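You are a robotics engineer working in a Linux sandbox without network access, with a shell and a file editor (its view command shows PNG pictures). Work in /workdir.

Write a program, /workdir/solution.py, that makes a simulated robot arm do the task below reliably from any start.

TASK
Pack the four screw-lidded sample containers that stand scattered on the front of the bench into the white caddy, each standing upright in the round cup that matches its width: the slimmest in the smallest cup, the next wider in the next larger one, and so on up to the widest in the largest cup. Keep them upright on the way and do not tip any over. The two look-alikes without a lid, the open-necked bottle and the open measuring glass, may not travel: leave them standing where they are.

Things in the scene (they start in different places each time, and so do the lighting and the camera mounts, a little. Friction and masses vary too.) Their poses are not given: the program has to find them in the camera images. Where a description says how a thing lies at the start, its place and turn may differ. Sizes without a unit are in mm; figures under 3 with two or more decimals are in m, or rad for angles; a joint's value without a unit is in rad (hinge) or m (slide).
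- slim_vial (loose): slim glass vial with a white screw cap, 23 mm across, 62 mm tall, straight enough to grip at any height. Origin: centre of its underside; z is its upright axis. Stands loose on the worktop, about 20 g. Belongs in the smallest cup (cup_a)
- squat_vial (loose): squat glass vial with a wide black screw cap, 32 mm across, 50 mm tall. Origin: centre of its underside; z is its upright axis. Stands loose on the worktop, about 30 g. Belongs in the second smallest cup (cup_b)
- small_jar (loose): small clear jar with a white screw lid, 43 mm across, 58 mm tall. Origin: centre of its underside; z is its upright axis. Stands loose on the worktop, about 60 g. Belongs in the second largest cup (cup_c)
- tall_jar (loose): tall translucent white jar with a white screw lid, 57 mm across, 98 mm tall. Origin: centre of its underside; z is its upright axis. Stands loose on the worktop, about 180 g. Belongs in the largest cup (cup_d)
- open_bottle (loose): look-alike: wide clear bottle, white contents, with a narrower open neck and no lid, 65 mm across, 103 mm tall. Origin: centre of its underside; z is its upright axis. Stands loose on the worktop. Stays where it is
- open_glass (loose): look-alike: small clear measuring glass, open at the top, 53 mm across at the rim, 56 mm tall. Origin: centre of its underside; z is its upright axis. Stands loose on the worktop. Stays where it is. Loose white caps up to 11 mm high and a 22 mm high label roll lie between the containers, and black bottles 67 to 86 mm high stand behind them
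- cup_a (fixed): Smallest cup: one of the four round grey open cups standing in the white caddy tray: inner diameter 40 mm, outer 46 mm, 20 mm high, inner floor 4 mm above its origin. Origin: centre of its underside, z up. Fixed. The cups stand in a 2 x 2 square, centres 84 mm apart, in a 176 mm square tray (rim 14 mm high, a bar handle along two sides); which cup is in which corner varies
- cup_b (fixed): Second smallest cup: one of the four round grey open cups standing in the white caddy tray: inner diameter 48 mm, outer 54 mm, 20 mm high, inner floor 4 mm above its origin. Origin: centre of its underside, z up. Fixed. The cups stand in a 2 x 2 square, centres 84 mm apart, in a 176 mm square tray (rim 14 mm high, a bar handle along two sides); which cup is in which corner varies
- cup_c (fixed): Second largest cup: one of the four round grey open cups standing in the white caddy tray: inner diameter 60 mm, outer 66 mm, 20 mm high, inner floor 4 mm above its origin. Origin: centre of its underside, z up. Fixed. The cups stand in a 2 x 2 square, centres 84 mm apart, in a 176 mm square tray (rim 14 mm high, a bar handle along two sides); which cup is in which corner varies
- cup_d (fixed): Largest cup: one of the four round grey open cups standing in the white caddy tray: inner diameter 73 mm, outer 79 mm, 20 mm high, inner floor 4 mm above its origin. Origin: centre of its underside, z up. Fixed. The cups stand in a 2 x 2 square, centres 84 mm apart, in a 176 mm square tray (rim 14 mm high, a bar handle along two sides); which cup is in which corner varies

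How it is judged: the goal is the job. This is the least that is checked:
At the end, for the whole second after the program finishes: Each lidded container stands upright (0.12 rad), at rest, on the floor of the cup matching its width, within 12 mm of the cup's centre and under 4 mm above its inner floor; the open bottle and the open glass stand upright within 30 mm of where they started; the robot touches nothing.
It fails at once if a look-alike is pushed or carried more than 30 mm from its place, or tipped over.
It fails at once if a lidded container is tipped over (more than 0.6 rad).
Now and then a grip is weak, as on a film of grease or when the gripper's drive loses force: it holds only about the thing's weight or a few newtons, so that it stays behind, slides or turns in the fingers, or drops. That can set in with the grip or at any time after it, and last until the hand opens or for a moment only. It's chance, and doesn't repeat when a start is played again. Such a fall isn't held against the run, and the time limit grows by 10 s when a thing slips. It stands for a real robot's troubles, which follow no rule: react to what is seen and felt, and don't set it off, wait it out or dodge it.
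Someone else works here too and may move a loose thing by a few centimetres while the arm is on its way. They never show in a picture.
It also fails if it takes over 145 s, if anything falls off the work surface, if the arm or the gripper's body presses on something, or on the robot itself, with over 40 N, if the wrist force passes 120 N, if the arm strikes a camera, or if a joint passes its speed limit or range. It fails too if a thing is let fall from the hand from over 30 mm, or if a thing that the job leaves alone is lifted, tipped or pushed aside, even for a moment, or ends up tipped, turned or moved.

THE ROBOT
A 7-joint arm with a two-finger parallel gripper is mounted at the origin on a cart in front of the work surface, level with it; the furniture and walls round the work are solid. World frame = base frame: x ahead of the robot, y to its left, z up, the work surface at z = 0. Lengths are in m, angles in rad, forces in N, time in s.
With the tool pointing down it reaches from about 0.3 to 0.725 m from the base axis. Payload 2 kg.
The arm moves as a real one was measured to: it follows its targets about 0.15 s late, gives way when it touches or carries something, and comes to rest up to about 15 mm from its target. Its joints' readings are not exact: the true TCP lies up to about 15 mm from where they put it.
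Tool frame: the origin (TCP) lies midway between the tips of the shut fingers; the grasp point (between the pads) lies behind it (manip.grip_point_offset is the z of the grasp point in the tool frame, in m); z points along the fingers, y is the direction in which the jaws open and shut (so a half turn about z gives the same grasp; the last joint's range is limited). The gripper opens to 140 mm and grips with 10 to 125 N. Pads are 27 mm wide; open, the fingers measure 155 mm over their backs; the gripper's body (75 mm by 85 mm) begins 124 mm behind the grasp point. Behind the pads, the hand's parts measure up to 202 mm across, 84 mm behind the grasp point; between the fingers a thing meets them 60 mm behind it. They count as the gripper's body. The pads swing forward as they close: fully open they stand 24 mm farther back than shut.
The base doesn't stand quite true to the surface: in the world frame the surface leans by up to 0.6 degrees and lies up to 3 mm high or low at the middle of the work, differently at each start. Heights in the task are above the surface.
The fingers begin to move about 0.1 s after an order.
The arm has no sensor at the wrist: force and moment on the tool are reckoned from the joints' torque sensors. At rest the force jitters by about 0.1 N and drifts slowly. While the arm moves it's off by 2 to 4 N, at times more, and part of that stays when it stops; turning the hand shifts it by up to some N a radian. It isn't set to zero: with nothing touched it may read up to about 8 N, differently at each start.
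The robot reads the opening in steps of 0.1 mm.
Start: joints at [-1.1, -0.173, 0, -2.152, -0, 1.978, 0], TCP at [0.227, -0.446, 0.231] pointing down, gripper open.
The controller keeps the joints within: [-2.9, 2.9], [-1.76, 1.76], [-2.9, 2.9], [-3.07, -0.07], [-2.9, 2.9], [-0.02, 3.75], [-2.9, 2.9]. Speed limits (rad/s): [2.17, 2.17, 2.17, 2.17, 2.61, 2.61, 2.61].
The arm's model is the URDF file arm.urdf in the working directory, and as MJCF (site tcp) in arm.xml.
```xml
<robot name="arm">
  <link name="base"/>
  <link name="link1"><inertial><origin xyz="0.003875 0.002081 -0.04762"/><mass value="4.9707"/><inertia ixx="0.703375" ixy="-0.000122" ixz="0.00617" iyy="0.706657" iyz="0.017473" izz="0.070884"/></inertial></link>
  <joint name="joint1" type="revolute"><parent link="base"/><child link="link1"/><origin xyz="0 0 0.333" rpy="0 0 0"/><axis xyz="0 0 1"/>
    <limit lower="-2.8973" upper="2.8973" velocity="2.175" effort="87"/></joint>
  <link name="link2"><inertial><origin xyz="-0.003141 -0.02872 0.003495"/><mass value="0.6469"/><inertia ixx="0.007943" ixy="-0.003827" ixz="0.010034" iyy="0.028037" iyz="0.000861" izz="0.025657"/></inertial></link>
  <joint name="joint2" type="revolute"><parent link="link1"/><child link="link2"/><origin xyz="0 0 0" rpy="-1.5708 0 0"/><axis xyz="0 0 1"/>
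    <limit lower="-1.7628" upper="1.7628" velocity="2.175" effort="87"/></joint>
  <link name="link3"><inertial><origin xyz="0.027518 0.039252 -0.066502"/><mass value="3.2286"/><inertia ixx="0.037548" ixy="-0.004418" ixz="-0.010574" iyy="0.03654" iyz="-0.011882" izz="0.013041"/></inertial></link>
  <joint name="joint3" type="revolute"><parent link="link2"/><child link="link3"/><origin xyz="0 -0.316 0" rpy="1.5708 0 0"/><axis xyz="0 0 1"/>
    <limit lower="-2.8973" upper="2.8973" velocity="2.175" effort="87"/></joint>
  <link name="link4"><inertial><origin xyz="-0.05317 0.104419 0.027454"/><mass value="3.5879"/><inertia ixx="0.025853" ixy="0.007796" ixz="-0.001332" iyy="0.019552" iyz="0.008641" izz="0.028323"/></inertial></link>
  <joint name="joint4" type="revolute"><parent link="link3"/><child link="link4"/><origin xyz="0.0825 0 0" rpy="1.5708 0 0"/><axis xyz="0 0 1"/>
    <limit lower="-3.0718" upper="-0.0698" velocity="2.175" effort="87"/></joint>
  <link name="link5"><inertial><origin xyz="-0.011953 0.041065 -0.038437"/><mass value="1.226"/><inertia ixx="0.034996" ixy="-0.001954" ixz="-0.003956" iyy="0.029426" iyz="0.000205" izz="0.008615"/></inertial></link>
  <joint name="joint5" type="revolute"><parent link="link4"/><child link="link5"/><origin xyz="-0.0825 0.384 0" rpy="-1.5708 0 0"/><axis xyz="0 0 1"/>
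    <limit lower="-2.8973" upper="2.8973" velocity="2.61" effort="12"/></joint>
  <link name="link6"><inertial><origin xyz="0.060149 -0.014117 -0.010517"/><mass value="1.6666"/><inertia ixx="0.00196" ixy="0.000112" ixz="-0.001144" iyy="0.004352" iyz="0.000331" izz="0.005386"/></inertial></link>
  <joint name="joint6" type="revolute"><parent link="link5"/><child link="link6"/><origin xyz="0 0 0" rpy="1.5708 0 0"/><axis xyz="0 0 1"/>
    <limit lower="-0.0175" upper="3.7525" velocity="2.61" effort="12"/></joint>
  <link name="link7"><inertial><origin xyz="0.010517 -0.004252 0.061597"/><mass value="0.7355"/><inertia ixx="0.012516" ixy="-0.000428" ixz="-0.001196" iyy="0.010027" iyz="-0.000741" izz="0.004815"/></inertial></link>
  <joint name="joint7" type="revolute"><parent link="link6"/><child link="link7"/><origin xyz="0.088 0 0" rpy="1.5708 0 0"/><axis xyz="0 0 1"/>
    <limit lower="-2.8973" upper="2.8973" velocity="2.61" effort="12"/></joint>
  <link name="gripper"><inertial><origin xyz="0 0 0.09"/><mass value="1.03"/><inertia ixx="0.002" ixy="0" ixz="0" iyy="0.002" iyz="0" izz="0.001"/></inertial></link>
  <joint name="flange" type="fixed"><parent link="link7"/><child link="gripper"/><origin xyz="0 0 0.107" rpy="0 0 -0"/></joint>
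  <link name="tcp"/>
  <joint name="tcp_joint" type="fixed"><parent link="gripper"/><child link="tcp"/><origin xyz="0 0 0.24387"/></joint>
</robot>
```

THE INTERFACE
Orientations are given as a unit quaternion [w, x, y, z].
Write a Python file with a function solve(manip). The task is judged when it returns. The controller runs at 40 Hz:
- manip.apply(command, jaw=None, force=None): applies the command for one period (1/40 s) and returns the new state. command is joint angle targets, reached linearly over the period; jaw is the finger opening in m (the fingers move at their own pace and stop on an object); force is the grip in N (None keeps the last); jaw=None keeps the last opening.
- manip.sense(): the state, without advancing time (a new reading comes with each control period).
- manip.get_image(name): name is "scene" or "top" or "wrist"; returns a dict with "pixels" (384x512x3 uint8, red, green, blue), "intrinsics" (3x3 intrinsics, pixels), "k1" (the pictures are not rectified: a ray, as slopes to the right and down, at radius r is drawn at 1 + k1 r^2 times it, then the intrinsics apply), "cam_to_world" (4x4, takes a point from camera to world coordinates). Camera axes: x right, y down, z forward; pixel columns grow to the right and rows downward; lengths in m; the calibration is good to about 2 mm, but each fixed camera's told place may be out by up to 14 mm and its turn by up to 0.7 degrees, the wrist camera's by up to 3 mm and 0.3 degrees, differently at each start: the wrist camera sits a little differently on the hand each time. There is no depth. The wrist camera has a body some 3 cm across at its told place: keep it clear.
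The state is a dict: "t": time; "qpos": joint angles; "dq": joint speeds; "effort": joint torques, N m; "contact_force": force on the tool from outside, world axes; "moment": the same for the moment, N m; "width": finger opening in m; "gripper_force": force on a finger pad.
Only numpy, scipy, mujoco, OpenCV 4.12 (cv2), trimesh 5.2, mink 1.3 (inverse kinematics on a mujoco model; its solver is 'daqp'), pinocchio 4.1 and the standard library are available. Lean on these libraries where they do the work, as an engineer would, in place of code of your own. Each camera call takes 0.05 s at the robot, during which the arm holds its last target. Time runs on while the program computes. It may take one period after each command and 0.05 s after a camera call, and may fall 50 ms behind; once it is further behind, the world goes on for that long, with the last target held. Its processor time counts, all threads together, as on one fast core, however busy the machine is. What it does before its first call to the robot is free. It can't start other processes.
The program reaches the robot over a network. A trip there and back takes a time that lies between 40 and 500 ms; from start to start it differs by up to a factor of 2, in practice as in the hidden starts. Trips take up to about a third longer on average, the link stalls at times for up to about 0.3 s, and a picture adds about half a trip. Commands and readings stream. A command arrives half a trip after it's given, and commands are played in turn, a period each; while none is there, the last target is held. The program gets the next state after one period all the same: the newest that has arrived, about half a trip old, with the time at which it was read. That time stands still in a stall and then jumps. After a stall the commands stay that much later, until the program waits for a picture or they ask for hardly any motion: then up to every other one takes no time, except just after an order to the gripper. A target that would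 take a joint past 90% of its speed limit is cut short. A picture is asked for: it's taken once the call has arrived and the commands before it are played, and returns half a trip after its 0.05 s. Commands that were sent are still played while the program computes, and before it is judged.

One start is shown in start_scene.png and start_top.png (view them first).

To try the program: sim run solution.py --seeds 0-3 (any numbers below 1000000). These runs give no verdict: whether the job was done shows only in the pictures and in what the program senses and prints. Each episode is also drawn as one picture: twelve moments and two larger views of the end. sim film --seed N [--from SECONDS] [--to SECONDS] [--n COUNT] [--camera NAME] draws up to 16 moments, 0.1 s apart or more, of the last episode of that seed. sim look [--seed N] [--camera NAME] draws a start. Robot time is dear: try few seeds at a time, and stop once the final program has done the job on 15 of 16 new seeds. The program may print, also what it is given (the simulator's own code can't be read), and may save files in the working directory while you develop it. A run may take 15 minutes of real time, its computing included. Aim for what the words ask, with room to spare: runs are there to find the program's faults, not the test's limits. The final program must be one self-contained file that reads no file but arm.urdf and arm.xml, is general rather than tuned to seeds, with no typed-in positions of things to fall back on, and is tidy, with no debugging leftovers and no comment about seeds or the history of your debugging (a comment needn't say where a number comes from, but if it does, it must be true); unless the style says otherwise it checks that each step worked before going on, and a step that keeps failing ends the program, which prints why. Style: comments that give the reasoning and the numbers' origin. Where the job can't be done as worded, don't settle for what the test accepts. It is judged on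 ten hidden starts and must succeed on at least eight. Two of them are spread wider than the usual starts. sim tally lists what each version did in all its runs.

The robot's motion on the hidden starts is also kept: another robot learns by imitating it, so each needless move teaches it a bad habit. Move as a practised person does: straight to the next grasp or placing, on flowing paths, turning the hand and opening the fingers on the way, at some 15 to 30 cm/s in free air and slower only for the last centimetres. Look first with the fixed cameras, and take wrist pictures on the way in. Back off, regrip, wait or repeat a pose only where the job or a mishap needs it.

View /workdir/start_scene.png

View /workdir/start_top.png

```bash
cd /workdir; ls -la; cat arm.xml; sim --help; nproc; free -g; python -V
```

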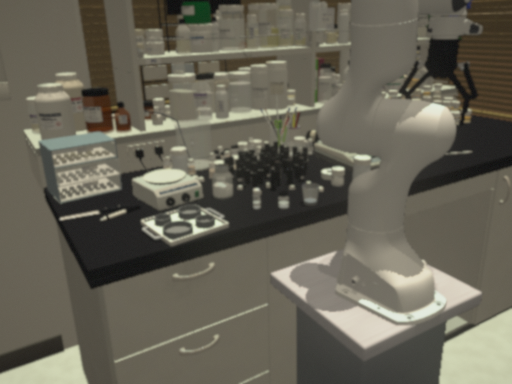

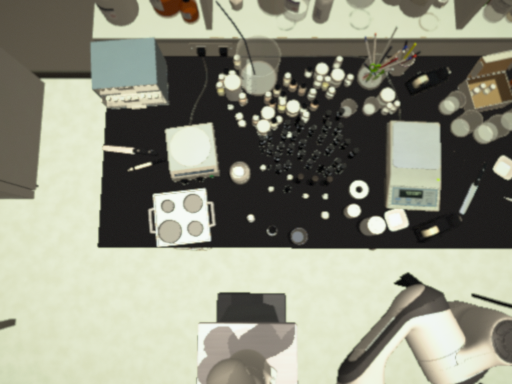

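```text
total 504
drwxr-xr-x  3 agent agent   4096 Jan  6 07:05 .
drwxr-xr-x 23 root  root    4096 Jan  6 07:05 ..
-rw-r--r--  1 agent agent   3564 Jan  1  1970 arm.urdf
-rw-r--r--  1 agent agent   2537 Jan  1  1970 arm.xml
drwxr-xr-x  2 agent agent   4096 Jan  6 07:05 pics
-rw-r--r--  1 agent agent 243837 Jan  1  1970 start_scene.png
-rw-r--r--  1 agent agent 247665 Jan  1  1970 start_top.png
<mujoco model="arm">
  <compiler angle="radian" eulerseq="XYZ"/>
  <worldbody>
    <body name="link1" pos="0 0 0.333" euler="0 0 0">
      <joint name="joint1" axis="0 0 1" range="-2.8973 2.8973" armature="0.135"/>
      <inertial pos="0.003875 0.002081 -0.04762" mass="4.9707" fullinertia="0.703375 0.706657 0.070884 -0.000122 0.00617 0.017473"/>
      <body name="link2" pos="0 0 0" euler="-1.5708 0 0">
        <joint name="joint2" axis="0 0 1" range="-1.7628 1.7628" armature="0.271"/>
        <inertial pos="-0.003141 -0.02872 0.003495" mass="0.6469" fullinertia="0.007943 0.028037 0.025657 -0.003827 0.010034 0.000861"/>
        <body name="link3" pos="0 -0.316 0" euler="1.5708 0 0">
          <joint name="joint3" axis="0 0 1" range="-2.8973 2.8973" armature="0.0984"/>
          <inertial pos="0.027518 0.039252 -0.066502" mass="3.2286" fullinertia="0.037548 0.03654 0.013041 -0.004418 -0.010574 -0.011882"/>
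          <body name="link4" pos="0.0825 0 0" euler="1.5708 0 0">
            <joint name="joint4" axis="0 0 1" range="-3.0718 -0.0698" armature="0.0771"/>
            <inertial pos="-0.05317 0.104419 0.027454" mass="3.5879" fullinertia="0.025853 0.019552 0.028323 0.007796 -0.001332 0.008641"/>
            <body name="link5" pos="-0.0825 0.384 0" euler="-1.5708 0 0">
              <joint name="joint5" axis="0 0 1" range="-2.8973 2.8973" armature="0.0378"/>
              <inertial pos="-0.011953 0.041065 -0.038437" mass="1.226" fullinertia="0.034996 0.029426 0.008615 -0.001954 -0.003956 0.000205"/>
              <body name="link6" pos="0 0 0" euler="1.5708 0 0">
                <joint name="joint6" axis="0 0 1" range="-0.0175 3.7525" armature="0.0402"/>
                <inertial pos="0.060149 -0.014117 -0.010517" mass="1.6666" fullinertia="0.00196 0.004352 0.005386 0.000112 -0.001144 0.000331"/>
                <body name="link7" pos="0.088 0 0" euler="1.5708 0 0">
                  <joint name="joint7" axis="0 0 1" range="-2.8973 2.8973" armature="0.0228"/>
                  <inertial pos="0.010517 -0.004252 0.061597" mass="0.7355" fullinertia="0.012516 0.010027 0.004815 -0.000428 -0.001196 -0.000741"/>
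                  <body name="gripper" pos="0 0 0.107" euler="0 0 -0">
                    <inertial pos="0 0 0.090" mass="1.03" diaginertia="0.002 0.002 0.001"/>
                    <site name="tcp" pos="0 0 0.24387"/>
                  </body>
                </body>
              </body>
            </body>
          </body>
        </body>
      </body>
    </body>
  </worldbody>
</mujoco>usage: sim [-h] {run,look,film,tally} ...

positional arguments:
  {run,look,film,tally}

options:
  -h, --help            show this help message and exit
4
               total        used        free      shared  buff/cache   available
Mem:               7           0           6           0           0           7
Swap:              0           0           0
Python 3.13.15
```

```bash
cd /workdir; sim run --help; sim look --help; sim film --help; sim tally --help; ls pics; python -c "import matplotlib; print('mpl')"; python -c "import PIL; print('pil')"; pip list 2>/dev/null
```

```text
usage: sim run [-h] [--seeds SEEDS] [--film] program

positional arguments:
  program

options:
  -h, --help     show this help message and exit
  --seeds SEEDS
  --film
usage: sim look [-h] [--seed SEED] [--camera CAMERA]

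options:
  -h, --help       show this help message and exit
  --seed SEED
  --camera CAMERA
usage: sim film [-h] [--seed SEED] [--from START] [--to STOP] [--n N]
                [--camera CAMERA]

options:
  -h, --help       show this help message and exit
  --seed SEED
  --from START
  --to STOP
  --n N
  --camera CAMERA
usage: sim tally [-h] [program]

positional arguments:
  program

options:
  -h, --help  show this help message and exit
pil
Traceback (most recent call last):
  File "<string>", line 1, in <module>
    import matplotlib; print('mpl')
    ^^^^^^^^^^^^^^^^^
ModuleNotFoundError: No module named 'matplotlib'
```

```bash
cd /workdir; time sim look --seed 1; sim look --seed 1 --camera wrist; sim look --seed 2 --camera top; ls -la pics
```

```text
picture: /workdir/pics/look_1.png
picture: /workdir/pics/look_2.png
picture: /workdir/pics/look_3.png
total 780
drwxr-xr-x 2 agent agent   4096 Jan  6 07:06 .
drwxr-xr-x 3 agent agent   4096 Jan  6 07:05 ..
-rw-r--r-- 1 agent agent 233196 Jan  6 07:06 look_1.png
-rw-r--r-- 1 agent agent 306163 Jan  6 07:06 look_2.png
-rw-r--r-- 1 agent agent 249274 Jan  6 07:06 look_3.png

real	0m9.120s
user	0m0.048s
sys	0m0.005s
```

View /workdir/pics/look_1.png

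View /workdir/pics/look_2.png

View /workdir/pics/look_3.png

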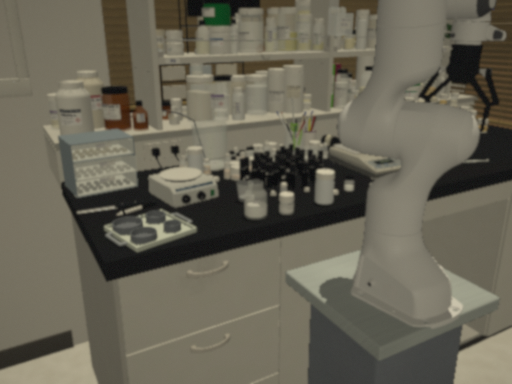

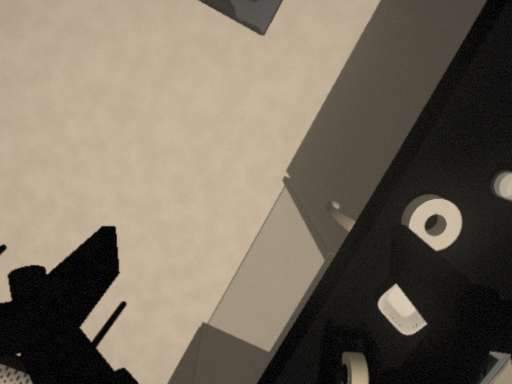

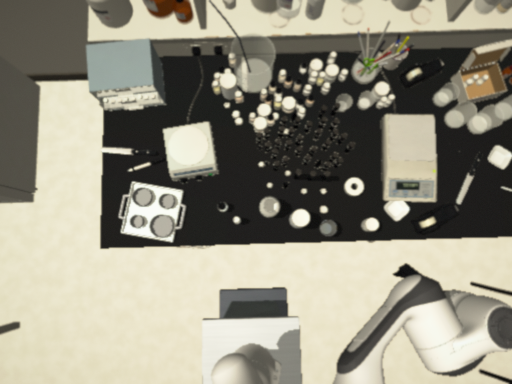

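```bash
cd /workdir; mkdir -p data dev; cat > dev/probe0.py <<'EOF'
import numpy as np, pickle, time, os
def solve(manip):
    s=manip.sense()
    out={'s':s}
    for n in ('top','scene','wrist'):
        out[n]=manip.get_image(n)
        print(n, manip.sense()['t'])
    k=len([f for f in os.listdir('data') if f.startswith('p0_')])
    tag='%d'%(int(out['top']['pixels'].sum())%1000000)
    pickle.dump(out,open('data/p0_%s.pkl'%tag,'wb'))
    print(tag)
    np.set_printoptions(precision=4,suppress=True)
    print(s, manip.grip_point_offset,[a for a in dir(manip) if not a.startswith('_')])
    for n in ('top','scene','wrist'):
        print(n,{k:v for k,v in out[n].items() if k!='pixels'})
EOF
time sim run dev/probe0.py --seeds 0-2
```

```text
seed 0: ran (2.02 s)
  peaks (forces smoothed over 0.04 s; joint_speed as a share of its limit): {'wrist_N': 0.05, 'joint_speed': 0.0}
  printed:
    top 0.1833
    scene 0.4167
    wrist 0.6667
    571908
    {'t': 0.0, 'qpos': array([-1.1   , -0.1709,  0.    , -2.1516, -0.    ,  1.9785,  0.    ]), 'dq': array([-0.0032, -0.0017, -0.0023, -0.0001,  0.0016,  0.005 ,  0.0005]), 'effort': array([ -1.512 , -27.6596,  -1.6842,  25.8645,   0.2126,   3.094 ,
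             0.0084]), 'contact_force': array([ 2.1659,  1.8006, -2.8653]), 'moment': array([ 0.2633, -0.2276,  0.0548]), 'gripper_force': 0.0, 'width': 0.14003900000000002} -0.0188 ['Unreachable', 'apply', 'get_image', 'grip_point_offset', 'sense']
    top {'intrinsics': array([[403.3148,   0.    , 254.8104],
           [  0.    , 403.3148, 193.4971],
           [  0.    ,   0.    ,   1.    ]]), 'k1': 0.008820746333684407, 'cam_to_world': array([[-0.0031, -0.99  ,  0.141 ,  0.3933],
           [-1.    ,  0.0036,  0.0036, -0.0182],
           [-0.0041, -0.141 , -0.99  ,  1.3464],
           [ 0.    ,  0.    ,  0.    ,  1.    ]])}
    scene {'intrinsics': array([[467.8374,   0.    , 256.8026],
           [  0.    , 467.8374, 188.04  ],
           [  0.    ,   0.    ,   1.    ]]), 'k1': 0.040012503491633156, 'cam_to_world': array([[-0.5166, -0.2722,  0.8118, -0.6408],
           [-0.8556,  0.2019, -0.4767,  0.6389],
           [-0.0342, -0.9408, -0.3372,  0.5215],
           [ 0.    ,  0.    ,  0.    ,  1.    ]])}
    wrist {'intrinsics': array([[413.0909,   0.    , 251.8245],
           [  0.    , 413.0909, 191.5843],
           [  0.    ,   0.    ,   1.    ]]), 'k1': -0.049710140593196596, 'cam_to_world': array([[ 0.8918,  0.4408,  0.1016,  0.1902],
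           [ 0.4524, -0.869 , -0.2004, -0.3803],
           [-0.0001,  0.2246, -0.9744,  0.4536],
           [ 0.    ,  0.    ,  0.    ,  1.    ]])}
seed 1: ran (1.87 s)
  peaks (forces smoothed over 0.04 s; joint_speed as a share of its limit): {'wrist_N': 0.07, 'joint_speed': 0.0}
  printed:
    top 0.1417
    scene 0.3417
    wrist 0.5333
    348294
    {'t': 0.0, 'qpos': array([-1.1   , -0.1709,  0.    , -2.1516,  0.    ,  1.9785, -0.    ]), 'dq': array([-0.0025, -0.0002,  0.0032,  0.0026,  0.0017,  0.003 ,  0.0016]), 'effort': array([  1.2192, -26.992 ,   1.1092,  24.0983,   0.7967,   2.39  ,
            -0.1429]), 'contact_force': array([-0.3845, -3.4008, -0.7843]), 'moment': array([-0.0226,  0.0115, -0.0856]), 'gripper_force': 0.0, 'width': 0.14003900000000002} -0.0188 ['Unreachable', 'apply', 'get_image', 'grip_point_offset', 'sense']
    top {'intrinsics': array([[403.3148,   0.    , 254.8104],
           [  0.    , 403.3148, 193.4971],
           [  0.    ,   0.    ,   1.    ]]), 'k1': 0.008820746333684407, 'cam_to_world': array([[-0.0189, -0.9938,  0.1093,  0.394 ],
           [-0.9998,  0.0188, -0.0019, -0.0177],
           [-0.0002, -0.1093, -0.994 ,  1.3341],
           [ 0.    ,  0.    ,  0.    ,  1.    ]])}
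    scene {'intrinsics': array([[467.8374,   0.    , 256.8026],
           [  0.    , 467.8374, 188.04  ],
           [  0.    ,   0.    ,   1.    ]]), 'k1': 0.040012503491633156, 'cam_to_world': array([[-0.4897, -0.2914,  0.8218, -0.617 ],
           [-0.8719,  0.1682, -0.4599,  0.6628],
           [-0.0042, -0.9417, -0.3364,  0.5192],
           [ 0.    ,  0.    ,  0.    ,  1.    ]])}
    wrist {'intrinsics': array([[413.0909,   0.    , 251.8245],
           [  0.    , 413.0909, 191.5843],
           [  0.    ,   0.    ,   1.    ]]), 'k1': -0.049710140593196596, 'cam_to_world': array([[ 0.8918,  0.4408,  0.1016,  0.1902],
           [ 0.4524, -0.869 , -0.2004, -0.3803],
           [-0.0001,  0.2246, -0.9744,  0.4536],
           [ 0.    ,  0.    ,  0.    ,  1.    ]])}
seed 2: ran (1.91 s)
  peaks (forces smoothed over 0.04 s; joint_speed as a share of its limit): {'wrist_N': 0.05, 'joint_speed': 0.0}
  printed:
    top 0.1583
    scene 0.35
    wrist 0.5583
    679276
    {'t': 0.0, 'qpos': array([-1.1   , -0.1709,  0.    , -2.1516, -0.    ,  1.9785,  0.    ]), 'dq': array([ 0.0019,  0.0007,  0.0018, -0.0026,  0.0014,  0.0012,  0.0006]), 'effort': array([ -0.0656, -27.5757,  -0.233 ,  25.6427,   0.4528,   2.8923,
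            -0.0815]), 'contact_force': array([-0.1831,  0.0888, -2.9072]), 'moment': array([ 0.0853, -0.2076, -0.0157]), 'gripper_force': 0.0, 'width': 0.14003900000000002} -0.0188 ['Unreachable', 'apply', 'get_image', 'grip_point_offset', 'sense']
    top {'intrinsics': array([[403.3148,   0.    , 254.8104],
           [  0.    , 403.3148, 193.4971],
           [  0.    ,   0.    ,   1.    ]]), 'k1': 0.008820746333684407, 'cam_to_world': array([[-0.0304, -0.9893,  0.143 ,  0.3738],
           [-0.9994,  0.0324,  0.0115, -0.0393],
           [-0.016 , -0.1426, -0.9897,  1.3696],
           [ 0.    ,  0.    ,  0.    ,  1.    ]])}
    scene {'intrinsics': array([[467.8374,   0.    , 256.8026],
           [  0.    , 467.8374, 188.04  ],
           [  0.    ,   0.    ,   1.    ]]), 'k1': 0.040012503491633156, 'cam_to_world': array([[-0.4969, -0.2885,  0.8184, -0.6491],
           [-0.8677,  0.1768, -0.4645,  0.6443],
           [-0.0107, -0.941 , -0.3383,  0.5175],
           [ 0.    ,  0.    ,  0.    ,  1.    ]])}
    wrist {'intrinsics': array([[413.0909,   0.    , 251.8245],
           [  0.    , 413.0909, 191.5843],
           [  0.    ,   0.    ,   1.    ]]), 'k1': -0.049710140593196596, 'cam_to_world': array([[ 0.8918,  0.4408,  0.1016,  0.1902],
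           [ 0.4524, -0.869 , -0.2004, -0.3803],
           [-0.0001,  0.2246, -0.9744,  0.4536],
           [ 0.    ,  0.    ,  0.    ,  1.    ]])}
3 run

real	0m9.529s
user	0m0.043s
sys	0m0.007s
```

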